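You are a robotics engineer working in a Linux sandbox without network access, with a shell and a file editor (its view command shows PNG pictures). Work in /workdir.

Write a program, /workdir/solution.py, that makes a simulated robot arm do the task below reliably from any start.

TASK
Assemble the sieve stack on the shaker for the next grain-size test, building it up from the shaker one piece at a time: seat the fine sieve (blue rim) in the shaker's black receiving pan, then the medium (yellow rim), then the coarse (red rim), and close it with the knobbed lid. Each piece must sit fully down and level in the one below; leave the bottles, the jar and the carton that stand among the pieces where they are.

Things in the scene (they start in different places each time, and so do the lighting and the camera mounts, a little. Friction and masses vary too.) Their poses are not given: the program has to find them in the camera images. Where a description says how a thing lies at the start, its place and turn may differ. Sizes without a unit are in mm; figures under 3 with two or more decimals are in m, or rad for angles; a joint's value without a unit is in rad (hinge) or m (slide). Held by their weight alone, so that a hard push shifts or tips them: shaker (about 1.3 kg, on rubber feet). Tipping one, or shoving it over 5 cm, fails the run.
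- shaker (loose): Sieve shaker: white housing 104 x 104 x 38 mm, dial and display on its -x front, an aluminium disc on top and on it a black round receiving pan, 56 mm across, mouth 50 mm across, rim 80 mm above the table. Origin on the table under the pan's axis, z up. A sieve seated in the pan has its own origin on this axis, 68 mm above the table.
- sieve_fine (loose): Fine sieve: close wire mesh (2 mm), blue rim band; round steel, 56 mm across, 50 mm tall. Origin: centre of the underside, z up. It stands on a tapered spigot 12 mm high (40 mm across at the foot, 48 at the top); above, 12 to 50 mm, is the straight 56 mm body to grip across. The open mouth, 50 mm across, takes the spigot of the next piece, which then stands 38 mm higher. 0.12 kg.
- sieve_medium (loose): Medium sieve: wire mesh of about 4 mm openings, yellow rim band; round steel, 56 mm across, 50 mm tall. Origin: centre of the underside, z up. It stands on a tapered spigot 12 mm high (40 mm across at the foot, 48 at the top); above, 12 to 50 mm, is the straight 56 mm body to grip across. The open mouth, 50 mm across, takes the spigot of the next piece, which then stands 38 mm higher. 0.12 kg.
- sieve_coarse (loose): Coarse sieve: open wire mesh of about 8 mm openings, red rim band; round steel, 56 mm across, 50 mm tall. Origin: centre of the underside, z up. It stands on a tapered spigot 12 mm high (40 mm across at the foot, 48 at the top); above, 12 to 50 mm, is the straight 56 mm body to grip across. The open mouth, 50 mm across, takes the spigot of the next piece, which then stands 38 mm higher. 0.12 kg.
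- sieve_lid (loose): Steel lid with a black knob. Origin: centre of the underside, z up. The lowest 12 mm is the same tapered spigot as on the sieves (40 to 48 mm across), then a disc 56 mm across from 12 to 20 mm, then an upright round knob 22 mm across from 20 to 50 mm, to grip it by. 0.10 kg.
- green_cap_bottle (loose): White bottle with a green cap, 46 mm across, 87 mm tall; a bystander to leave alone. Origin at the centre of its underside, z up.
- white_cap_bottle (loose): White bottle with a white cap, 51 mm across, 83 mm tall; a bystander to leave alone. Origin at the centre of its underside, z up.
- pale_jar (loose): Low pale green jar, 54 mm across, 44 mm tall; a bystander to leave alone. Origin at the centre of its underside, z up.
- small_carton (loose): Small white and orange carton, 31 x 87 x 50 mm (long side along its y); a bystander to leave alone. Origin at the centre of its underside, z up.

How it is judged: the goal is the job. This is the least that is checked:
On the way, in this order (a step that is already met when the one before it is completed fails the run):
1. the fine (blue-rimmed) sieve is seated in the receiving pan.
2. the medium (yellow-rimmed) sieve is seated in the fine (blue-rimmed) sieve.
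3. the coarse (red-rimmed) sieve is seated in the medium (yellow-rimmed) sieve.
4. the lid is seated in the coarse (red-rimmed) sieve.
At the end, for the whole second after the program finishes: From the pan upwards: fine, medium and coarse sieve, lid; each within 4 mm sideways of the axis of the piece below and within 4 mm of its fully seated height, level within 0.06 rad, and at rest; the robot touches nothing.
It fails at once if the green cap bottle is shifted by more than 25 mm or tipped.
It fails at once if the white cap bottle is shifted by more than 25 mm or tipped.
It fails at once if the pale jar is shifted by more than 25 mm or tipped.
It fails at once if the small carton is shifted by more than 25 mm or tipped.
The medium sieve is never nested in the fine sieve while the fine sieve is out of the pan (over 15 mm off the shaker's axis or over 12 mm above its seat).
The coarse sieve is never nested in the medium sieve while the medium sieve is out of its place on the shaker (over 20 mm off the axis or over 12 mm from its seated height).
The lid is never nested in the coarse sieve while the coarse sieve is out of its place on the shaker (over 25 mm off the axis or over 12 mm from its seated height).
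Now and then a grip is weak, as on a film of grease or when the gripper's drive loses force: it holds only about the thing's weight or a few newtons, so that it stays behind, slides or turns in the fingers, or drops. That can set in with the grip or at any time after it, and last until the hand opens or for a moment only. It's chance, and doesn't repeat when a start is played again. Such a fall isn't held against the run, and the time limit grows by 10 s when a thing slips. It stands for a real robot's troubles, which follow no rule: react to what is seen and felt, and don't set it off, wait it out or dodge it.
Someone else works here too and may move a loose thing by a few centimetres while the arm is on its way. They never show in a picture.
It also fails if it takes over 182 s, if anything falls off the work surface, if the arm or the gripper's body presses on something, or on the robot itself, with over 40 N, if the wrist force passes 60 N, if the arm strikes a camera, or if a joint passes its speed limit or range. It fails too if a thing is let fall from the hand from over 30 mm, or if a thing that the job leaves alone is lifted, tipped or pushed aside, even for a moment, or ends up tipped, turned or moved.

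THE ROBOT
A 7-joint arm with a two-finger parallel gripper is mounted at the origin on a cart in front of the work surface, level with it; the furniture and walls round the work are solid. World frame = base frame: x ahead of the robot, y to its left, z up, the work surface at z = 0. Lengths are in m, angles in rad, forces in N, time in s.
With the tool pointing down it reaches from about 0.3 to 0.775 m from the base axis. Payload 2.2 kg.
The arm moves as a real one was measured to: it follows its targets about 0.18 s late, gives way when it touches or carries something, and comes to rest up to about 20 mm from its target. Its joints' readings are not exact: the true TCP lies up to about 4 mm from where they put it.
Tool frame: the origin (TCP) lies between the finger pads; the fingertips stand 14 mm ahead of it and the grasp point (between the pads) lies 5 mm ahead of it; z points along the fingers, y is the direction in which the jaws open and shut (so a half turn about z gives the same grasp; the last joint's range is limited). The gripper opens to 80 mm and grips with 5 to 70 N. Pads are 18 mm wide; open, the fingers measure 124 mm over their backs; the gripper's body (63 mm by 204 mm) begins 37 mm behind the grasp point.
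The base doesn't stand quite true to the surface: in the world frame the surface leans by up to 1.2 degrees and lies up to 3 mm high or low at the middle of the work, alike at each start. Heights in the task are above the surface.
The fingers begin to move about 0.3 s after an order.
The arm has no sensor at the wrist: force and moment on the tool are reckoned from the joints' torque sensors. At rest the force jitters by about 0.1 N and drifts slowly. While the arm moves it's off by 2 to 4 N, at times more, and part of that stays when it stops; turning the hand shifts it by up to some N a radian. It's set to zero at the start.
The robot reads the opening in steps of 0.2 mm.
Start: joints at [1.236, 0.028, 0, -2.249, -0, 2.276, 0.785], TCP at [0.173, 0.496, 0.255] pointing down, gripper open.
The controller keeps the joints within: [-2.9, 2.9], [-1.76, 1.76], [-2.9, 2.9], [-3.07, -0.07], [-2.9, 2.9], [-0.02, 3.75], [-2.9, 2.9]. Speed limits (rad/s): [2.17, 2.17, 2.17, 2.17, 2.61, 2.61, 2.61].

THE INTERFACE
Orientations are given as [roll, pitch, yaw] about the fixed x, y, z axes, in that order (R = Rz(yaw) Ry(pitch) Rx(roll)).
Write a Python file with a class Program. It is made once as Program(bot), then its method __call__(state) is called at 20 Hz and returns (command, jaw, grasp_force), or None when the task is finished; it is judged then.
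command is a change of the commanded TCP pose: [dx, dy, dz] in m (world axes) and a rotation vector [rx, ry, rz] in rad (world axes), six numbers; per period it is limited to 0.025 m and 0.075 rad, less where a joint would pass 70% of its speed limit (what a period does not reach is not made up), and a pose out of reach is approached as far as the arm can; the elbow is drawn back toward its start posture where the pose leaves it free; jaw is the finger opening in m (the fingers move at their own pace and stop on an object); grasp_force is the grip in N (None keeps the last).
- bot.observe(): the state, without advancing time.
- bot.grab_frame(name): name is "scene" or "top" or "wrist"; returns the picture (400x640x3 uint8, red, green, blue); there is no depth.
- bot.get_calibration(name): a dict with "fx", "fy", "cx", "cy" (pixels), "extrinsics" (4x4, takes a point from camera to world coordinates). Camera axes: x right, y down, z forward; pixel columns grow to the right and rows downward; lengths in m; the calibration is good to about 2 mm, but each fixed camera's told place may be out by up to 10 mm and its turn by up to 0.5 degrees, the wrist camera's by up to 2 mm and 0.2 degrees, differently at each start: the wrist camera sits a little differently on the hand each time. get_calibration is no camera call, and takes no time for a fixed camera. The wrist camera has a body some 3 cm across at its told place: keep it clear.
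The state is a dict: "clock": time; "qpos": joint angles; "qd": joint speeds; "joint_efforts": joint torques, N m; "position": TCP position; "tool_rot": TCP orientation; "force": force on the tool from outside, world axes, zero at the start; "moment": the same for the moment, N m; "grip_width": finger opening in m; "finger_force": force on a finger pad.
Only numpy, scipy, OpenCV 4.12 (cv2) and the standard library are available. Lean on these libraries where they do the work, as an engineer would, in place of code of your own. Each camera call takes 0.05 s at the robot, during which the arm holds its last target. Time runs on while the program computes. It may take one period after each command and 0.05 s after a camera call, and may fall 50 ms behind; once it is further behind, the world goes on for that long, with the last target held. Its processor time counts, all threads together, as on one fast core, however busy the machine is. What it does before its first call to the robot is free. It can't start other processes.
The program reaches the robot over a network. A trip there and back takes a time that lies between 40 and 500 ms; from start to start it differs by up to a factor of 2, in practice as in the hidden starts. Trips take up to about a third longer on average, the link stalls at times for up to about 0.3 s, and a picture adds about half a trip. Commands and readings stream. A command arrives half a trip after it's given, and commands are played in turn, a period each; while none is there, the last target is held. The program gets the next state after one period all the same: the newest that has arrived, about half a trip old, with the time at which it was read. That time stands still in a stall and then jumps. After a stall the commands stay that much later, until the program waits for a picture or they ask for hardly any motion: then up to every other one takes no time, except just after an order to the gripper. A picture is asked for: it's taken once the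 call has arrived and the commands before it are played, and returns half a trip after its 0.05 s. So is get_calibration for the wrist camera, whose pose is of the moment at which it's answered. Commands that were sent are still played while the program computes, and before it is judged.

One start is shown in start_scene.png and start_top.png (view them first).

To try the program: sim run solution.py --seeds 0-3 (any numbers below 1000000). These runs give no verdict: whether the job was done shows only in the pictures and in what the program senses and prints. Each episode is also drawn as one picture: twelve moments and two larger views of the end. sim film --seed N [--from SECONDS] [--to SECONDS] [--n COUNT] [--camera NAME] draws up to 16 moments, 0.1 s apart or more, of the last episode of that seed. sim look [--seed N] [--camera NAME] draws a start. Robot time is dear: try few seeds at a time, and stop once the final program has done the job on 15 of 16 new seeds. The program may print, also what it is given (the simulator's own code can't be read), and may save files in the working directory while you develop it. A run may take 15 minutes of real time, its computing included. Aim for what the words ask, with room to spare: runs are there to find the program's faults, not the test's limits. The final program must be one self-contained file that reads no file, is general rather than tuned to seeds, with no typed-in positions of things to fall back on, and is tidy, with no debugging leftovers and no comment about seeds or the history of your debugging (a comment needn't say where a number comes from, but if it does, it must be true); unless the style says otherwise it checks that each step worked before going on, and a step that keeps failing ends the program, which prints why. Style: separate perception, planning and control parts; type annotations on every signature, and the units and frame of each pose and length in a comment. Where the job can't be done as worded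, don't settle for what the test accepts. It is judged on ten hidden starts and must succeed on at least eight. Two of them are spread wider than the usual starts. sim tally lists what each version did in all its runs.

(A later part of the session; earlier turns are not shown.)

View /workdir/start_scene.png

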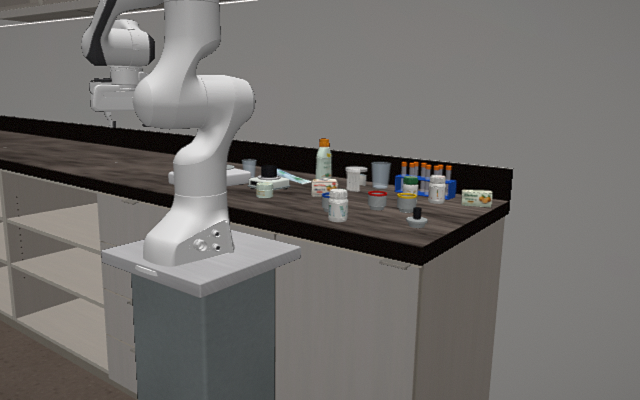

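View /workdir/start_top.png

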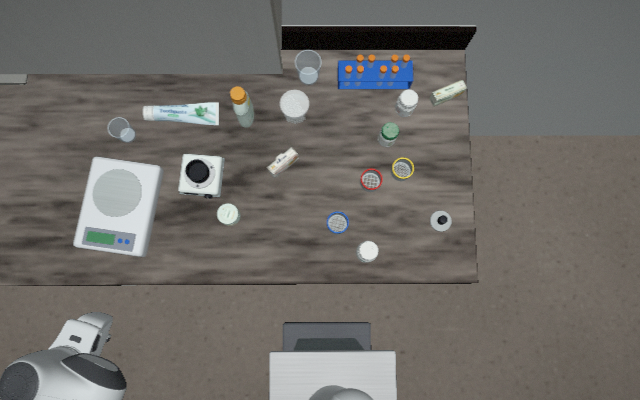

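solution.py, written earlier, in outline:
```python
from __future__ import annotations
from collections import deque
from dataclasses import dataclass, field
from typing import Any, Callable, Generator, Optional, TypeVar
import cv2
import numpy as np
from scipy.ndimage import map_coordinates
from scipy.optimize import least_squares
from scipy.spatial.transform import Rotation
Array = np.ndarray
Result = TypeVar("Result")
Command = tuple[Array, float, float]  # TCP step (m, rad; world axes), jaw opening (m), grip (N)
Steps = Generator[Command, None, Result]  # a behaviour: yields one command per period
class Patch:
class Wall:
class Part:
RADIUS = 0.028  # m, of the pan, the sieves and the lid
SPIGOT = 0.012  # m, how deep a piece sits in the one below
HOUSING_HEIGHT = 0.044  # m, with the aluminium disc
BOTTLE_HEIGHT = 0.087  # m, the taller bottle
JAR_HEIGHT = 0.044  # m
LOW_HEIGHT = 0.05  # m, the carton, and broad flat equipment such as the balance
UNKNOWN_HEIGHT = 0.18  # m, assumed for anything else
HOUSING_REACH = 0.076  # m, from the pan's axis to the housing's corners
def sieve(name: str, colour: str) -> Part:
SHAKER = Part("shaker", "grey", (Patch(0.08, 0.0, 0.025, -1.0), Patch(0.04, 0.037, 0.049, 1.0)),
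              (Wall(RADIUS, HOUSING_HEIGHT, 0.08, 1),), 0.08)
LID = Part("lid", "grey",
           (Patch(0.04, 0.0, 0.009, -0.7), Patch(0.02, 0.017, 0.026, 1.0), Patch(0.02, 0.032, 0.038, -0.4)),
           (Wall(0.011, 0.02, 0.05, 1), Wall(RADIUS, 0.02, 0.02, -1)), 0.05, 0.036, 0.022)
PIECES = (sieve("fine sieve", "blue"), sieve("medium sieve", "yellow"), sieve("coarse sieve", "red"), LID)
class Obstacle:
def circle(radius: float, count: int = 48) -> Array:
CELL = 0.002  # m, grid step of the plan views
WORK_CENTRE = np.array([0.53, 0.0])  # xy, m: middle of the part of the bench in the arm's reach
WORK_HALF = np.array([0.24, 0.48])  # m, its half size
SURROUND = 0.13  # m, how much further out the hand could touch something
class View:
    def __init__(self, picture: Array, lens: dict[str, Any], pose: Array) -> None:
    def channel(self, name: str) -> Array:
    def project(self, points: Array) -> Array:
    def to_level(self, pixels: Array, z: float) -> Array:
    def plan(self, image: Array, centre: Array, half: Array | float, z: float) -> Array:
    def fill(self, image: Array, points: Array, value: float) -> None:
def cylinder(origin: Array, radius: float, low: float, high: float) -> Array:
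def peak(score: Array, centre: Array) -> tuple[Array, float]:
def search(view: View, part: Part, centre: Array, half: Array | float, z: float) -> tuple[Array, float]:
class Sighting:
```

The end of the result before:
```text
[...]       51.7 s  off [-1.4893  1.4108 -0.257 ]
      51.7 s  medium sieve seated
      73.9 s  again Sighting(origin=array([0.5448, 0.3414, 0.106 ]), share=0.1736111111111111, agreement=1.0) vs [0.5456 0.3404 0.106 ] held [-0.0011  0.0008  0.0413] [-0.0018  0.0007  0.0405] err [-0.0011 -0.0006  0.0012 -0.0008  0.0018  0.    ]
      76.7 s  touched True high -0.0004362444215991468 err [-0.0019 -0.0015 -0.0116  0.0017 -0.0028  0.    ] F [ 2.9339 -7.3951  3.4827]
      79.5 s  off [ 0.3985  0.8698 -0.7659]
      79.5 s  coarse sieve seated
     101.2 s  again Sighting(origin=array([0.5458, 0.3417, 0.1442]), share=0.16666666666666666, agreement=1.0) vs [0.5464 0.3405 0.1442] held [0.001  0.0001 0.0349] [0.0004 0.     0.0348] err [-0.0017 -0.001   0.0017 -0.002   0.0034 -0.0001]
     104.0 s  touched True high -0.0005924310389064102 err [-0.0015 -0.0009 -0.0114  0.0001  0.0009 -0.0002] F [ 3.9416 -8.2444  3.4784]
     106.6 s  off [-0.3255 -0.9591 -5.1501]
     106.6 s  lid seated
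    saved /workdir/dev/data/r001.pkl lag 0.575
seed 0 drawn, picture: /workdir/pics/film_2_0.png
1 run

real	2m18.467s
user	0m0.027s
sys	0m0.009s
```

View /workdir/pics/film_2_0.png

```bash
cd /workdir; cat > dev/show.py <<'E'
import sys,pickle; sys.path.insert(0,'/workdir')
from solution import *
np.set_printoptions(precision=4,suppress=True,linewidth=220)
R=pickle.load(open(f'/workdir/dev/data/r{int(sys.argv[1]):03d}.pkl','rb'))
P={p.name:p for p in (SHAKER,*PIECES)}
ids=eval(sys.argv[2]) if len(sys.argv)>2 else range(len(R['views']))
out=[]
for i in ids:
    im,l,T,st=R['views'][i]; v=View(im,l,T); d=im[...,::-1].copy()
    for k,n,g,r in R['meas']:
        if k==i:
            print(i,round(st['clock'],1),n,g,r and (r['origin'],round(r['share'],2),round(r['agreement'],2)))
            if r:
                for w in P[n].walls:
                    for p in v.project(wall_outline(v,w,r['origin'])[0]+r['origin']): cv2.circle(d,tuple(p.round().astype(int)),1,(255,0,255),-1)
    for k,c,h,r in R['track']:
        if k==i:
            print(i,'track',c,h,None if r is None else (r-c)*1e3)
            if r is not None: cv2.polylines(d,[v.project(np.insert(circle(.024)+r,2,h,axis=1)).astype(np.int32)],True,(0,255,0))
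    cv2.putText(d,f"{i} t={st['clock']:.1f}",(5,20),0,.7,(0,255,255),2); out.append(d)
n=4 if len(out)>9 else 3 if len(out)>4 else 2
while len(out)%n: out.append(out[0]*0)
m=np.vstack([np.hstack(out[i:i+n]) for i in range(0,len(out),n)])
cv2.imwrite('/workdir/m.png',cv2.resize(m,None,fx=.75,fy=.75,interpolation=cv2.INTER_AREA) if n==4 else m)
E
python3 dev/show.py 1; python3 - <<'E'
import pickle,numpy as np
np.set_printoptions(precision=1,suppress=True,linewidth=220)
R=pickle.load(open('dev/data/r001.pkl','rb'))
for s,g,t,j in R['log'][:570:4]: print(f"{s['clock']:.2f}",g[:3]*1e3,(s['position']-g[:3])*1e3,t*1e3,s['force'],round(s['grip_width']*1e3,1),round(s['finger_force'],1),j)
E
```

View /workdir/m.png

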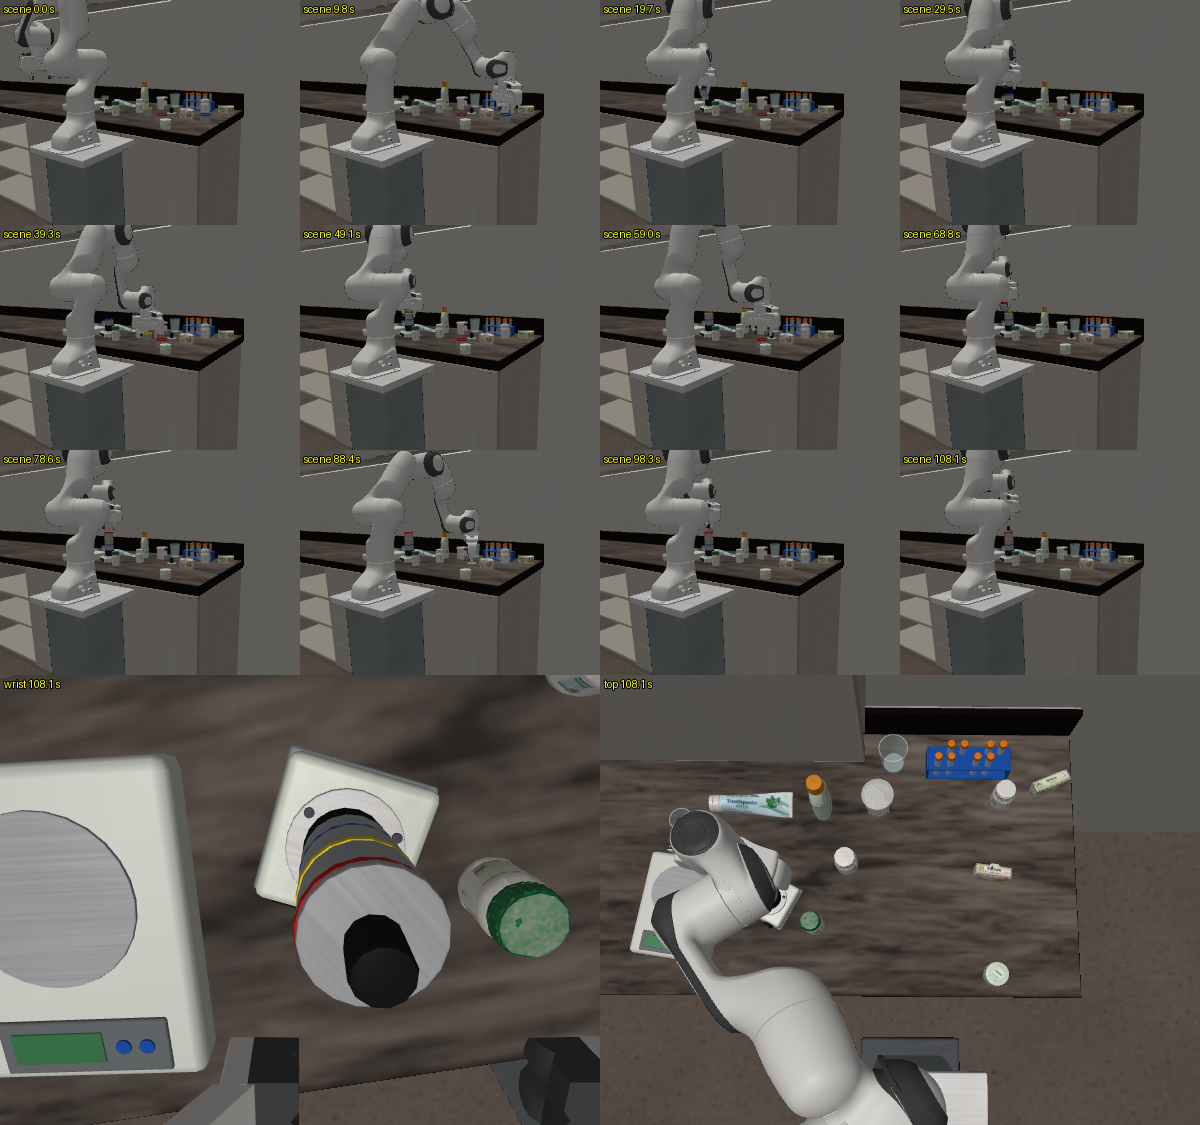

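```text
1 7.0 fine sieve [ 0.548 -0.316  0.   ] (array([ 0.5478, -0.316 ,  0.004 ]), 1.0, 1.0)
1 track [ 0.6149 -0.1769] 0.05 [-4. -6.]
2 10.4 fine sieve [ 0.5498 -0.314   0.004 ] (array([ 0.5497, -0.314 ,  0.005 ]), 1.0, 0.99)
3 15.8 fine sieve [ 0.5568 -0.3179  0.0209] (array([ 0.5542, -0.3171,  0.0198]), 0.27, 1.0)
4 21.6 fine sieve [0.5084 0.3471 0.1025] (array([0.5089, 0.3477, 0.1024]), 0.27, 1.0)
4 21.6 shaker [0.54 0.34 0.  ] (array([ 0.5441,  0.341 , -0.0013]), 0.81, 0.97)
5 24.9 fine sieve [0.5442 0.3405 0.0888] (array([0.5444, 0.3395, 0.0883]), 0.28, 1.0)
5 24.9 shaker [ 0.5441  0.341  -0.0013] (array([ 0.5437,  0.3416, -0.0013]), 0.39, 1.0)
6 29.8 fine sieve [0.5461 0.341  0.0667] (array([0.5447, 0.3418, 0.0671]), 1.0, 1.0)
7 32.3 medium sieve [0.554 0.05  0.   ] (array([0.5538, 0.0491, 0.0014]), 1.0, 1.0)
7 32.3 lid [ 0.618  -0.08    0.0014] (array([ 0.6186, -0.0786,  0.0029]), 0.56, 0.69)
7 track [0.6338 0.1695] 0.087 [ 4. -8.]
8 35.3 medium sieve [0.5558 0.0511 0.0014] (array([0.5535, 0.051 , 0.0017]), 1.0, 1.0)
9 41.0 medium sieve [0.561  0.0524 0.0176] (array([0.5593, 0.0514, 0.017 ]), 0.26, 1.0)
10 43.9 medium sieve [0.5001 0.3345 0.1402] (array([0.5006, 0.3333, 0.14  ]), 0.27, 1.0)
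10 43.9 fine sieve [0.5467 0.3398 0.0671] (array([0.5464, 0.3398, 0.0677]), 0.97, 1.0)
11 46.7 medium sieve [0.548  0.3396 0.1268] (array([0.5477, 0.3408, 0.1267]), 0.28, 1.0)
11 46.7 fine sieve [0.5464 0.3398 0.0677] (array([0.5453, 0.3416, 0.0677]), 0.17, 1.0)
12 51.7 medium sieve [0.5464 0.3418 0.1057] (array([0.5449, 0.3412, 0.1055]), 1.0, 1.0)
13 56.0 coarse sieve [ 0.444 -0.116  0.   ] (array([ 0.4431, -0.1159,  0.0028]), 1.0, 1.0)
13 track [ 0.3746 -0.1792] 0.044 [-6. -2.]
13 track [ 0.6109 -0.1829] 0.05 None
14 59.0 coarse sieve [ 0.4451 -0.1139  0.0028] (array([ 0.4441, -0.1134,  0.0031]), 1.0, 1.0)
15 64.5 coarse sieve [ 0.4514 -0.1144  0.0178] (array([ 0.4494, -0.1151,  0.0171]), 0.25, 1.0)
16 69.6 coarse sieve [0.505  0.3372 0.174 ] (array([0.5049, 0.3374, 0.1743]), 0.26, 1.0)
16 69.6 medium sieve [0.5469 0.3412 0.1055] (array([0.5456, 0.3404, 0.106 ]), 0.88, 1.0)
17 73.9 coarse sieve [0.5468 0.3411 0.1649] (array([0.5475, 0.3409, 0.1641]), 0.26, 1.0)
17 73.9 medium sieve [0.5456 0.3404 0.106 ] (array([0.5448, 0.3414, 0.106 ]), 0.17, 1.0)
18 79.5 coarse sieve [0.5476 0.3424 0.144 ] (array([0.546 , 0.3413, 0.1433]), 1.0, 1.0)
19 83.9 lid [ 0.6186 -0.0746  0.0029] (array([ 0.6192, -0.0745, -0.0047]), 1.0, 0.91)
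19 track [ 0.6109 -0.1829] 0.05 [-8.  2.]
20 86.7 lid [ 0.6212 -0.0725 -0.0047] (array([ 0.6195, -0.0713, -0.0011]), 0.97, 0.71)
21 92.1 lid [ 0.6282 -0.0722  0.0153] (array([ 0.6279, -0.073 ,  0.0228]), 0.28, 0.97)
22 97.1 lid [0.5086 0.3465 0.2153] (array([0.5084, 0.3471, 0.2152]), 0.28, 0.97)
22 97.1 coarse sieve [0.546  0.3413 0.1433] (array([0.5464, 0.3405, 0.1442]), 0.85, 1.0)
23 101.2 lid [0.5482 0.3416 0.2025] (array([0.5488, 0.3414, 0.2025]), 0.28, 0.97)
23 101.2 coarse sieve [0.5464 0.3405 0.1442] (array([0.5458, 0.3417, 0.1442]), 0.17, 1.0)
24 106.6 lid [0.5464 0.3385 0.1822] (array([0.5461, 0.3395, 0.177 ]), 1.0, 0.78)
0.12 [172.5 495.  252.1] [-0.2  0.4  0. ] [0. 0. 0. 0. 0. 0.] [ 0.1 -0.   0. ] 80.6 0.0 0.08
1.02 [176.9 485.6 251.7] [-4.6  9.7  0.4] [0. 0. 0. 0. 0. 0.] [-0.  -0.2 -0. ] 80.6 0.0 0.08
1.22 [187.1 464.2 250.8] [-14.7  31.2   1.3] [0. 0. 0. 0. 0. 0.] [ 0.1 -0.1 -0. ] 80.6 0.0 0.08
1.42 [202.6 431.2 249.4] [-28.1  61.3   0.5] [0. 0. 0. 0. 0. 0.] [-1.1  1.8  0.3] 80.1 0.0 0.08
1.62 [223.1 387.8 247.7] [-38.1  91.2  -2.9] [0. 0. 0. 0. 0. 0.] [-0.4  2.2 -0.5] 79.9 0.0 0.08
1.81 [248.  335.3 245.5] [-46.7 117.1  -2.7] [0. 0. 0. 0. 0. 0.] [ 0.6  1.8 -1.7] 79.9 0.0 0.08
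2.02 [276.4 275.3 243.1] [-53.7 135.3  -0.6] [0. 0. 0. 0. 0. 0.] [-0.1  3.1 -2.1] 79.9 0.0 0.08
2.21 [307.4 209.6 240.4] [-60.2 151.8   0.9] [0. 0. 0. 0. 0. 0.] [-0.5  2.8 -1.5] 79.9 0.0 0.08
2.42 [340.2 140.2 237.5] [-62.6 158.1   1.9] [0. 0. 0. 0. 0. 0.] [ 1.2  0.7 -1.8] 79.9 0.0 0.08
2.62 [373.7  69.4 234.6] [-65.5 161.5   3. ] [0. 0. 0. 0. 0. 0.] [ 3.9  0.2 -0.9] 79.9 0.0 0.08
2.82 [406.8  -0.7 231.8] [-68.5 161.    4.1] [0. 0. 0. 0. 0. 0.] [ 3.3 -1.7 -0.5] 79.9 0.0 0.08
3.02 [438.7 -68.  229. ] [-73.2 158.    5.2] [0. 0. 0. 0. 0. 0.] [ 5.  -2.2 -2.1] 79.9 0.0 0.08
3.21 [ 468.1 -130.4  226.4] [-80.4 154.1   7.9] [0. 0. 0. 0. 0. 0.] [ 4.8 -4.5 -1. ] 79.9 0.0 0.08
3.42 [ 494.4 -185.9  224.2] [-77.2 139.4  10.2] [0. 0. 0. 0. 0. 0.] [ 3.8 -5.  -1. ] 79.9 0.0 0.08
3.62 [ 516.6 -232.9  222.2] [-70.  124.7   9.8] [0. 0. 0. 0. 0. 0.] [ 4.6 -7.3 -2.5] 79.9 0.0 0.08
3.81 [ 534.1 -269.9  220.7] [-59.5 106.7   8.2] [0. 0. 0. 0. 0. 0.] [ 5.2 -8.  -0.8] 79.9 0.0 0.08
4.02 [ 546.3 -295.7  219.7] [-46.6  79.    5.2] [0. 0. 0. 0. 0. 0.] [ 4.1 -6.  -0.1] 79.9 0.0 0.08
4.22 [ 552.9 -309.6  219.1] [-34.   52.3   3.4] [0. 0. 0. 0. 0. 0.] [ 6.2 -7.4 -0.6] 79.9 0.0 0.08
4.42 [ 554.  -312.   205.8] [-20.6  25.4  14.2] [0. 0. 0. 0. 0. 0.] [ 4.1 -8.8 -2.7] 79.9 0.0 0.08
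4.62 [ 554.  -312.   190.4] [-11.2   7.2  27.2] [0. 0. 0. 0. 0. 0.] [ 3.9 -9.6 -0.2] 79.9 0.0 0.08
4.82 [ 554. -312.  190.] [-7.7  2.4 20.1] [0. 0. 0. 0. 0. 0.] [  4.6 -10.5   0.7] 79.9 0.0 0.08
5.02 [ 554. -312.  190.] [-7.6  4.1  3.9] [0. 0. 0. 0. 0. 0.] [  4.  -10.1  -1.1] 79.9 0.0 0.08
5.22 [ 554. -312.  190.] [-6.6  5.2 -3.7] [0. 0. 0. 0. 0. 0.] [  3.5 -11.1   0.7] 79.9 0.0 0.08
5.42 [ 554. -312.  190.] [-5.1  4.9 -3.8] [0. 0. 0. 0. 0. 0.] [  3.5 -10.8  -0. ] 79.9 0.0 0.08
5.62 [ 554. -312.  190.] [-4.5  4.5 -4.3] [0. 0. 0. 0. 0. 0.] [  3.3 -10.8  -0.1] 79.9 0.0 0.08
5.82 [ 554. -312.  190.] [-4.   4.3 -5. ] [0. 0. 0. 0. 0. 0.] [  3.5 -10.6  -0.2] 79.9 0.0 0.08
6.02 [ 554. -312.  190.] [-3.6  4.1 -5.6] [0. 0. 0. 0. 0. 0.] [  3.7 -10.6  -0.1] 79.9 0.0 0.08
6.22 [ 554. -312.  190.] [-3.3  3.9 -6.1] [0. 0. 0. 0. 0. 0.] [  4.  -10.5  -0.4] 79.9 0.0 0.08
6.42 [ 554. -312.  190.] [-3.   3.7 -6.5] [0. 0. 0. 0. 0. 0.] [  4.1 -10.4  -0.3] 79.9 0.0 0.08
6.62 [ 553.3 -312.5  190. ] [-2.   4.1 -6.9] [0. 0. 0. 0. 0. 0.] [  4.  -10.2  -0.2] 79.9 0.0 0.08
7.22 [ 547.8 -316.   190. ] [ 3.8  7.4 -7.2] [0. 0. 0. 0. 0. 0.] [ 3.8 -9.7 -0.4] 79.9 0.0 0.08
7.42 [ 547.8 -316.   175.9] [3.8 7.3 7. ] [0. 0. 0. 0. 0. 0.] [ 4.1 -9.8 -0.8] 79.9 0.0 0.08
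7.62 [ 547.8 -316.   141.4] [ 1.4  3.  41.8] [0. 0. 0. 0. 0. 0.] [ 6.4 -8.7 -1.4] 79.9 0.0 0.08
7.82 [ 547.8 -316.   105.6] [ 0.1  1.  75.4] [0. 0. 0. 0. 0. 0.] [ 6.8 -9.1 -0. ] 79.9 0.0 0.08
8.02 [ 547.8 -316.    88.3] [-0.9  2.4 69.3] [0. 0. 0. 0. 0. 0.] [ 6.  -9.9  1.5] 79.9 0.0 0.08
8.21 [ 547.8 -316.    88. ] [-2.1  3.  30.4] [0. 0. 0. 0. 0. 0.] [  5.2 -10.5   1.2] 79.9 0.0 0.08
8.42 [ 547.8 -316.    88. ] [-4.2  3.9 -0.9] [0. 0. 0. 0. 0. 0.] [  3.8 -10.8   0.6] 79.9 0.0 0.08
8.62 [ 547.8 -316.    88. ] [-4.3  4.3 -5.3] [0. 0. 0. 0. 0. 0.] [  4.8 -10.9   1.1] 79.9 0.0 0.08
8.81 [ 547.8 -316.    88. ] [-4.   4.1 -5.1] [0. 0. 0. 0. 0. 0.] [  4.6 -10.7   0.9] 79.9 0.0 0.08
9.02 [ 547.8 -316.    88. ] [-4.   4.1 -5.3] [0. 0. 0. 0. 0. 0.] [  4.5 -10.7   1. ] 79.9 0.0 0.08
9.22 [ 547.8 -316.    88. ] [-3.9  4.1 -5.4] [ 0.6 -0.6  0.8 -1.1 -1.1 -1.9] [  4.4 -10.9   1. ] 79.9 0.0 0.08
9.42 [ 547.8 -316.    88. ] [-3.9  4.1 -5.4] [ 1.3 -1.4  1.8 -2.5 -2.6 -4.4] [  4.5 -10.8   1. ] 79.9 0.0 0.08
9.62 [ 547.8 -316.    88. ] [-3.5  3.7 -5.1] [ 2.  -2.1  2.8 -3.9 -4.  -6.8] [  4.4 -10.9   0.7] 79.9 0.0 0.08
9.81 [ 547.8 -316.    88. ] [-2.8  3.  -4.3] [ 2.6 -2.7  3.7 -5.1 -5.1 -8.8] [  4.2 -11.4   0.4] 79.9 0.0 0.08
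10.02 [ 548.1 -315.7   88. ] [-2.2  1.9 -3.5] [  2.9  -3.1   4.3  -5.8  -5.8 -10.1] [  3.7 -11.7   0.4] 79.9 0.0 0.08
10.65 [ 549.7 -314.    85.8] [-2.3 -1.3  0.4] [  3.   -3.1   4.3  -5.9  -5.8 -10.2] [  4.2 -10.9   0.2] 79.9 0.0 0.08
10.84 [ 549.7 -314.    76.8] [-2.1 -1.1  9.5] [  3.5  -2.8   4.3  -6.1  -5.9 -10.8] [  4.1 -11.    0.4] 79.9 0.0 0.08
11.05 [ 549.7 -314.    67.8] [-0.9  0.7 18.6] [  3.7  -2.8   4.3  -6.4  -5.9 -11.4] [  4.4 -11.6  -0.1] 79.9 0.0 0.08
11.25 [ 549.7 -314.    58.8] [-0.4  1.8 26. ] [  3.8  -3.1   4.3  -6.7  -5.9 -11.9] [  3.9 -12.    0.4] 79.9 0.0 0.08
11.44 [ 549.7 -314.    49.8] [-1.   1.9 27.3] [  4.   -3.4   4.3  -6.9  -5.9 -12.3] [  4.2 -11.2   0.3] 79.9 0.0 0.08
11.65 [ 549.7 -314.    44. ] [-2.3  2.3 22.3] [  4.3  -3.9   4.3  -7.1  -6.1 -12.6] [  4.7 -10.4   0.8] 79.9 0.0 0.08
11.85 [ 549.7 -314.    44. ] [-3.3  2.6 13.4] [  4.9  -4.3   4.3  -7.1  -6.4 -12.8] [  5.8 -10.7   0. ] 79.9 0.0 0.08
12.05 [ 549.7 -314.    44. ] [-3.3  2.4  6.1] [  5.5  -4.8   4.3  -7.1  -6.8 -13. ] [  6.1 -10.8  -0.8] 79.9 0.0 0.08
12.25 [ 549.7 -314.    44. ] [-2.4  1.8  4.2] [  5.9  -5.1   4.3  -7.1  -7.2 -13.1] [  5.8 -10.1  -0.6] 79.9 0.0 0.08
12.45 [ 549.7 -314.    44. ] [-1.3  1.   5.2] [  5.9  -5.1   4.3  -7.1  -7.2 -13.1] [ 5.  -9.7 -1.1] 79.9 0.0 0.08
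12.65 [ 549.7 -314.    44. ] [-0.7  0.6  5.5] [  6.   -5.2   4.   -7.   -7.1 -13.1] [ 5.4 -9.5 -1.2] 79.9 0.0 0.08
12.85 [ 549.7 -314.    44. ] [-0.6  0.5  5.3] [  6.1  -5.3   3.   -6.6  -6.7 -13.1] [ 5.5 -9.4 -1.1] 79.9 0.0 0.08
13.05 [ 549.7 -314.    44. ] [-0.6  0.5  5.2] [  6.2  -5.4   2.   -6.2  -6.4 -13.2] [ 5.6 -9.6 -1. ] 79.9 0.0 0.08
13.25 [ 549.7 -314.    44. ] [-0.6  0.5  4.6] [  6.3  -5.5   1.   -5.9  -6.1 -13.2] [ 5.5 -9.8 -0.8] 79.9 0.0 0.08
13.45 [ 549.7 -314.    44. ] [-0.6  0.4  3.5] [  6.4  -5.6   0.3  -5.7  -6.  -13.2] [ 4.9 -9.8 -0.3] 79.9 0.0 0.08
13.65 [ 549.7 -314.    44. ] [-0.5  0.3  2.4] [  6.4  -5.6   0.1  -5.7  -6.  -13.2] [  4.9 -10.2  -0.3] 79.9 0.0 0.0
13.85 [ 549.7 -314.    44. ] [-0.4  0.3  1.6] [  6.4  -5.6   0.1  -5.7  -6.  -13.2] [  5.2 -10.    0. ] 79.9 0.0 0.0
14.05 [ 549.7 -314.    44. ] [-0.3  0.2  1.2] [  6.4  -5.6   0.1  -5.7  -6.  -13.2] [ 4.9 -9.7  0. ] 79.9 0.0 0.0
14.25 [ 549.7 -314.    44. ] [-0.2  0.1  1.2] [  6.4  -5.6   0.1  -5.7  -6.  -13.2] [ 4.8 -9.7  0.2] 67.6 0.0 0.0
14.45 [ 549.7 -314.    44. ] [-0.1  0.2  1.2] [  6.4  -5.6   0.1  -5.7  -6.  -13.2] [ 4.7 -9.8  0.1] 56.1 34.9 0.0
14.64 [ 549.7 -314.    51.5] [-0.1  0.2 -6.2] [  6.4  -5.6   0.1  -5.7  -6.  -13.2] [ 4.7 -9.8  0.1] 56.1 34.9 0.0
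14.85 [ 549.7 -314.    67.8] [ -0.1   0.2 -22.5] [  6.4  -5.6   0.1  -5.7  -6.  -13.2] [ 4.7 -9.8  0.3] 56.1 34.9 0.0
15.05 [ 549.7 -314.    69. ] [  0.4  -0.1 -23.3] [  6.4  -5.6   0.1  -5.7  -6.  -13.2] [  4.3 -10.   -1.6] 56.1 34.9 0.0
15.25 [ 549.7 -314.    69. ] [  4.2  -2.2 -16.8] [  6.4  -5.6   0.1  -5.7  -6.  -13.2] [  4.3 -10.5  -2.6] 56.1 34.9 0.0
15.45 [ 549.7 -314.    70. ] [ 6.3 -3.3 -9.6] [  6.4  -5.6   0.1  -5.7  -6.  -13.2] [  4.4 -11.   -3.2] 56.1 34.9 0.0
16.05 [ 549.7 -314.    90.2] [  6.3  -3.4 -29.1] [  6.4  -5.6   0.1  -5.7  -6.  -13.2] [  4.4 -11.2  -3.5] 56.1 34.9 0.0
16.25 [ 549.7 -314.   125. ] [  6.3  -3.4 -63.9] [  6.4  -5.6   0.1  -5.7  -6.  -13.2] [  4.4 -11.2  -3.7] 56.1 34.9 0.0
16.40 [ 549.5 -311.1  152.3] [  6.7  -6.3 -86.9] [  6.4  -5.6   0.1  -5.7  -6.  -13.2] [  3.6 -11.3  -4.9] 56.1 34.9 0.0
16.65 [ 548.3 -291.8  157.3] [ 10.3 -26.6 -56.6] [  6.4  -5.6   0.1  -5.7  -6.  -13.2] [ 4.8 -9.  -3.7] 56.1 34.9 0.0
16.85 [ 546.1 -255.5  157.3] [ 13.6 -63.4 -27.5] [  6.4  -5.6   0.1  -5.7  -6.  -13.2] [ 5.  -9.9 -3.5] 56.1 34.9 0.0
17.05 [ 543.  -204.1  157.3] [  18.4 -109.5   -8.5] [  6.4  -5.6   0.1  -5.7  -6.  -13.2] [  5.7 -12.2  -1.4] 56.1 34.9 0.0
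17.25 [ 539.1 -140.5  157.3] [  21.  -150.1   -7.3] [  6.4  -5.6   0.1  -5.7  -6.  -13.2] [  4.7 -13.3  -2.3] 56.1 34.9 0.0
17.45 [534.7 -68.  157.3] [  24.8 -178.9   -9.8] [  6.4  -5.6   0.1  -5.7  -6.  -13.2] [  4.  -15.1  -3. ] 56.1 34.9 0.0
17.65 [529.9   9.3 157.3] [  28.3 -197.3   -9.9] [  6.4  -5.6   0.1  -5.7  -6.  -13.2] [  4.2 -13.1  -4.9] 56.1 34.9 0.0
17.85 [525.2  87.2 157.3] [  28.9 -205.3   -9. ] [  6.4  -5.6   0.1  -5.7  -6.  -13.2] [ 5.1 -9.5 -2.8] 56.1 34.9 0.0
18.05 [520.7 161.6 157.3] [  26.9 -202.5   -8.2] [  6.4  -5.6   0.1  -5.7  -6.  -13.2] [  7.3 -10.2  -0.8] 56.1 34.9 0.0
18.25 [516.6 228.3 157.3] [  23.2 -189.8   -7.3] [  6.4  -5.6   0.1  -5.7  -6.  -13.2] [  4.5 -11.2  -3. ] 56.1 34.9 0.0
18.45 [513.2 283.8 157.3] [  15.6 -168.8   -6.4] [  6.4  -5.6   0.1  -5.7  -6.  -13.2] [  6.3 -10.7  -1. ] 56.1 34.9 0.0
18.64 [510.7 325.  157.3] [   6.3 -143.6   -2.4] [  6.4  -5.6   0.1  -5.7  -6.  -13.2] [ 4.9 -9.  -2.6] 56.1 34.9 0.0
18.84 [509.2 349.7 157.3] [   1.7 -107.2    0. ] [  6.4  -5.6   0.1  -5.7  -6.  -13.2] [ 5.5 -9.5 -2.4] 56.1 34.9 0.0
19.05 [508.8 356.7 154.4] [ -1.1 -63.    1.8] [  6.4  -5.6   0.1  -5.7  -6.  -13.2] [  7.8 -10.6  -2.7] 56.1 34.9 0.0
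19.25 [508.8 356.7 149.2] [ -2.9 -27.2   5.6] [  6.4  -5.6   0.1  -5.7  -6.  -13.2] [ 6.2 -7.5 -2. ] 56.1 34.9 0.0
19.45 [508.8 356.7 149.2] [-2.6 -8.6  4.5] [  6.4  -5.6   0.1  -5.7  -6.  -13.2] [ 5.2 -8.7 -3. ] 56.1 34.9 0.0
19.65 [508.8 356.7 149.2] [-1.  -7.2 -0.6] [  6.4  -5.6   0.1  -5.7  -6.  -13.2] [ 6.  -6.7 -0.7] 56.1 34.9 0.0
19.85 [508.8 356.7 149.2] [ 0.3 -9.4 -4.5] [  6.4  -5.6   0.1  -5.7  -6.  -13.2] [ 5.6 -6.9 -0.8] 56.1 34.9 0.0
20.05 [508.8 356.7 149.2] [ 1.2 -9.4 -4.4] [  6.4  -5.6   0.1  -5.7  -6.  -13.2] [ 5.3 -6.6 -0.6] 56.1 34.9 0.0
20.24 [508.8 356.7 149.2] [ 1.5 -9.4 -4.5] [  6.4  -5.6   0.1  -5.7  -6.  -13.2] [ 5.3 -6.6 -0.7] 56.1 34.9 0.0
20.45 [508.8 356.7 149.2] [ 1.7 -9.6 -4.8] [  6.4  -5.6   0.1  -5.7  -6.  -13.2] [ 5.5 -7.  -0.9] 56.1 34.9 0.0
20.64 [508.8 356.7 149.2] [ 1.8 -9.4 -4.9] [  6.4  -5.6   0.1  -5.7  -6.  -13.2] [ 6.  -7.2 -1. ] 56.1 34.9 0.0
20.85 [508.8 356.7 149.2] [ 1.7 -9.3 -5.1] [  6.4  -5.6   0.1  -5.7  -6.  -13.2] [ 5.9 -7.2 -0.6] 56.1 34.9 0.0
21.05 [508.8 356.7 149.2] [ 1.7 -9.2 -5.2] [  6.4  -5.6   0.1  -5.7  -6.  -13.2] [ 5.7 -7.3 -0.8] 56.1 34.9 0.0
21.71 [515.9 353.6 149.2] [-5.4 -5.7 -5.5] [  6.4  -5.6   0.1  -5.7  -6.  -13.2] [ 5.9 -7.  -0.9] 56.1 34.9 0.0
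21.91 [537.1 344.4 149.2] [-26.5   3.4  -5.5] [  6.4  -5.6   0.1  -5.7  -6.  -13.2] [ 5.9 -7.1 -0.8] 56.1 34.9 0.0
22.11 [546.2 340.4 143.2] [-32.6   5.7   1.7] [  6.4  -5.6   0.1  -5.7  -6.  -13.2] [ 4.4 -6.6 -1.8] 56.1 34.9 0.0
22.31 [546.2 340.4 130.2] [-16.8  -1.4  16.8] [  6.4  -5.6   0.1  -5.7  -6.  -13.2] [ 4.6 -6.6 -1.8] 56.1 34.9 0.0
22.51 [546.2 340.4 130. ] [-1.3 -8.7 13.9] [  6.4  -5.6   0.1  -5.7  -6.  -13.2] [ 5.9 -6.8 -0.6] 56.1 34.9 0.0
22.71 [546.2 340.4 130. ] [ -0.8 -10.4   0.6] [  6.4  -5.6   0.1  -5.7  -6.  -13.2] [ 6.8 -8.6 -2.5] 56.1 34.9 0.0
22.90 [546.2 340.4 130. ] [ -1.  -10.3  -5.3] [  6.5  -5.1   0.4  -4.4  -5.9 -12. ] [ 6.6 -7.3 -1.6] 56.1 34.9 0.0
23.10 [546.2 340.4 130. ] [-0.  -9.5 -4.3] [ 6.6 -3.2  1.3  0.1 -5.4 -6.9] [ 6.1 -8.7 -1.7] 56.1 34.9 0.0
23.31 [546.2 340.4 130. ] [ 0.2 -9.1 -3.9] [ 6.5 -1.5  2.1  4.3 -4.7 -1.9] [ 5.9 -8.5 -2.3] 56.1 34.9 0.0
23.50 [546.2 340.4 130. ] [ 0.2 -7.6 -3.2] [ 6.5  0.1  2.7  7.8 -4.2  2.5] [ 5.9 -8.6 -2.4] 56.1 34.9 0.0
23.71 [546.2 340.4 130. ] [ 0.1 -5.7 -2.3] [ 6.5  1.3  3.2 10.6 -3.8  6.1] [  5.8 -10.   -2.6] 56.1 34.9 0.0
23.91 [546.2 340.4 130. ] [ 0.1 -4.1 -1.5] [ 6.5  2.2  3.6 12.6 -3.4  8.7] [ 5.9 -9.9 -3.2] 56.1 34.9 0.0
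24.11 [546.2 340.4 130. ] [ 0.1 -2.8 -0.9] [ 6.4  2.9  3.8 13.9 -3.  10.6] [  6.3 -10.   -3.8] 56.1 34.9 0.0
24.31 [546.2 340.4 130. ] [ 0.  -1.8 -0.4] [ 6.4  3.3  3.9 14.7 -2.7 11.8] [  6.7 -10.4  -3.7] 56.1 34.9 0.0
24.50 [546.2 340.4 129. ] [ 0.  -1.2  0.9] [ 6.4  3.5  3.9 15.1 -2.4 12.4] [  6.4 -10.4  -3.4] 56.1 34.9 0.0
25.08 [546.2 340.4 125. ] [-0.  -0.4  5.2] [ 6.4  3.6  3.9 15.2 -2.2 12.6] [ 6.  -9.9 -3.3] 56.1 34.9 0.0
25.29 [546.2 340.4 121. ] [-0.  -0.5  9.1] [ 6.4  3.7  3.9 15.2 -2.  12.7] [ 6.  -9.8 -2.9] 56.1 34.9 0.0
25.49 [546.2 340.4 117. ] [-0.7 -0.8 10.6] [ 6.5  3.8  3.9 15.5 -2.1 12.9] [ 6.4 -9.  -1.4] 56.1 34.9 0.0
25.69 [546.2 340.4 113. ] [-1.  -0.9 10.5] [ 6.7  4.   3.9 15.9 -2.7 13. ] [ 6.2 -9.  -0.3] 56.1 34.9 0.0
25.89 [546.2 340.4 109. ] [-1.1 -0.8 10.2] [ 6.9  4.1  3.9 16.4 -3.3 13. ] [ 5.6 -8.7  0.2] 56.1 34.9 0.0
26.09 [546.2 340.4 105. ] [-1.  -0.3 10.4] [ 7.1  4.2  3.9 16.7 -4.  13.1] [ 5.9 -8.6  1.3] 56.1 34.9 0.0
26.29 [546.2 340.4 101. ] [-1.2  0.7 11. ] [ 7.3  4.2  3.9 16.8 -4.6 13. ] [ 5.4 -8.7  0.4] 56.1 34.9 0.0
26.49 [546.2 340.4  97. ] [-1.5  1.8 11.5] [ 7.6  3.9  3.9 16.5 -5.  12.9] [ 3.5 -9.3  2.6] 56.1 34.9 0.0
26.69 [546.2 340.4  96. ] [-1.3  2.2 12.2] [ 7.6  3.8  3.9 16.4 -5.1 12.9] [ 2.9 -9.9  3.6] 56.1 34.9 0.0
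26.89 [546.2 340.4  96. ] [-1.2  2.3 12.1] [ 7.6  3.8  3.9 16.4 -5.1 12.9] [  2.  -10.5   5.7] 56.1 34.9 0.0
26.92 [546.2 340.4  96. ] [-1.2  2.4 12.1] [ 7.6  3.8  3.9 16.4 -5.1 12.9] [  2.  -10.6   5.7] 56.1 34.9 0.0
27.29 [546.2 340.4 105.7] [-1.1  2.4  2.4] [ 7.6  3.8  3.9 16.4 -5.1 12.9] [  1.9 -10.6   6. ] 56.1 34.9 0.0
27.49 [546.2 340.4 108.1] [-1.1  2.4 -0. ] [ 7.6  3.8  3.9 16.4 -5.1 12.9] [  1.9 -10.6   6.2] 56.1 34.9 0.08
27.68 [546.2 340.4 108.1] [-0.9  2.5  0.3] [ 7.6  3.8  3.9 16.4 -5.1 12.9] [  2.3 -10.2   2. ] 56.1 34.9 0.08
27.89 [546.2 340.4 108.1] [-0.8  2.6  0.4] [ 7.6  3.8  3.9 16.4 -5.1 12.9] [  2.3 -10.2   1.1] 56.1 34.9 0.08
28.08 [546.2 340.4 108.1] [-0.2  2.3  0.7] [ 7.6  3.8  3.9 16.4 -5.1 12.9] [  4.4 -10.1   0.2] 61.5 0.0 0.08
28.29 [546.2 340.4 111.7] [ 2.3  0.8 -1.8] [ 7.6  3.8  3.9 16.4 -5.1 12.9] [ 3.9 -9.1 -0.7] 78.8 0.0 0.08
28.49 [546.2 340.4 135.5] [  2.4   0.7 -25.5] [ 7.6  3.8  3.9 16.4 -5.1 12.9] [ 4.  -9.1 -0.7] 79.9 0.0 0.08
28.69 [546.2 340.4 160.5] [  2.8   0.9 -50.2] [ 7.6  3.8  3.9 16.4 -5.1 12.9] [ 4.1 -8.9 -1.1] 79.9 0.0 0.08
28.89 [546.2 340.4 165.7] [  6.7   3.3 -47.1] [ 7.6  3.8  3.9 16.4 -5.1 12.9] [ 4.1 -8.9 -2.5] 79.9 0.0 0.08
29.09 [546.2 340.4 165.7] [  9.    4.4 -21.2] [ 7.6  3.8  3.9 16.4 -5.1 12.9] [ 5.7 -9.4 -1.5] 79.9 0.0 0.08
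29.28 [546.2 340.4 165.7] [ 9.   4.6 -1. ] [ 7.6  3.8  3.9 16.4 -5.1 12.9] [ 5.7 -9.  -2. ] 79.9 0.0 0.08
29.90 [546.8 325.9 166.9] [ 8.2 19.  -0.4] [ 7.6  3.8  3.9 16.4 -5.1 12.9] [ 5.8 -8.8 -2.4] 79.9 0.0 0.08
30.10 [548.4 285.4 170.3] [ 6.5 59.5 -3.8] [ 7.6  3.8  3.9 16.4 -5.1 12.9] [ 5.8 -8.7 -2.3] 79.9 0.0 0.08
30.15 [550.9 227.  175.3] [  4.3 117.6  -8.8] [ 7.6  3.8  3.9 16.4 -5.1 12.9] [ 5.7 -8.3 -2.1] 79.9 0.0 0.08
30.50 [553.5 162.6 180.8] [  7.8 156.8 -16.5] [ 7.6  3.8  3.9 16.4 -5.1 12.9] [ 7.4 -7.5 -1.1] 79.9 0.0 0.08
30.70 [555.9 105.2 185.6] [  6.3 195.4 -19.8] [ 7.6  3.8  3.9 16.4 -5.1 12.9] [ 6.8 -4.4  0. ] 79.9 0.0 0.08
30.90 [557.5  66.4 188.9] [ 10.  180.  -18.5] [ 7.6  3.8  3.9 16.4 -5.1 12.9] [ 5.3 -5.7  0.5] 79.9 0.0 0.08
31.10 [558.  54. 190.] [ 14.5 121.  -12.6] [ 7.6  3.8  3.9 16.4 -5.1 12.9] [ 5.2 -5.1  0.1] 79.9 0.0 0.08
31.30 [558.  54. 190.] [14.6 59.3 -6.3] [ 7.6  3.8  3.9 16.4 -5.1 12.9] [ 7.  -5.6 -1.9] 79.9 0.0 0.08
31.49 [558.  54. 190.] [13.4 19.2 -2.3] [ 7.6  3.8  3.9 16.4 -5.1 12.9] [ 5.5 -5.5 -0.7] 79.9 0.0 0.08
31.70 [558.  54. 190.] [12.4  2.8 -0.8] [ 7.6  3.8  3.9 16.4 -5.1 12.9] [ 5.4 -4.9 -0.4] 79.9 0.0 0.08
```

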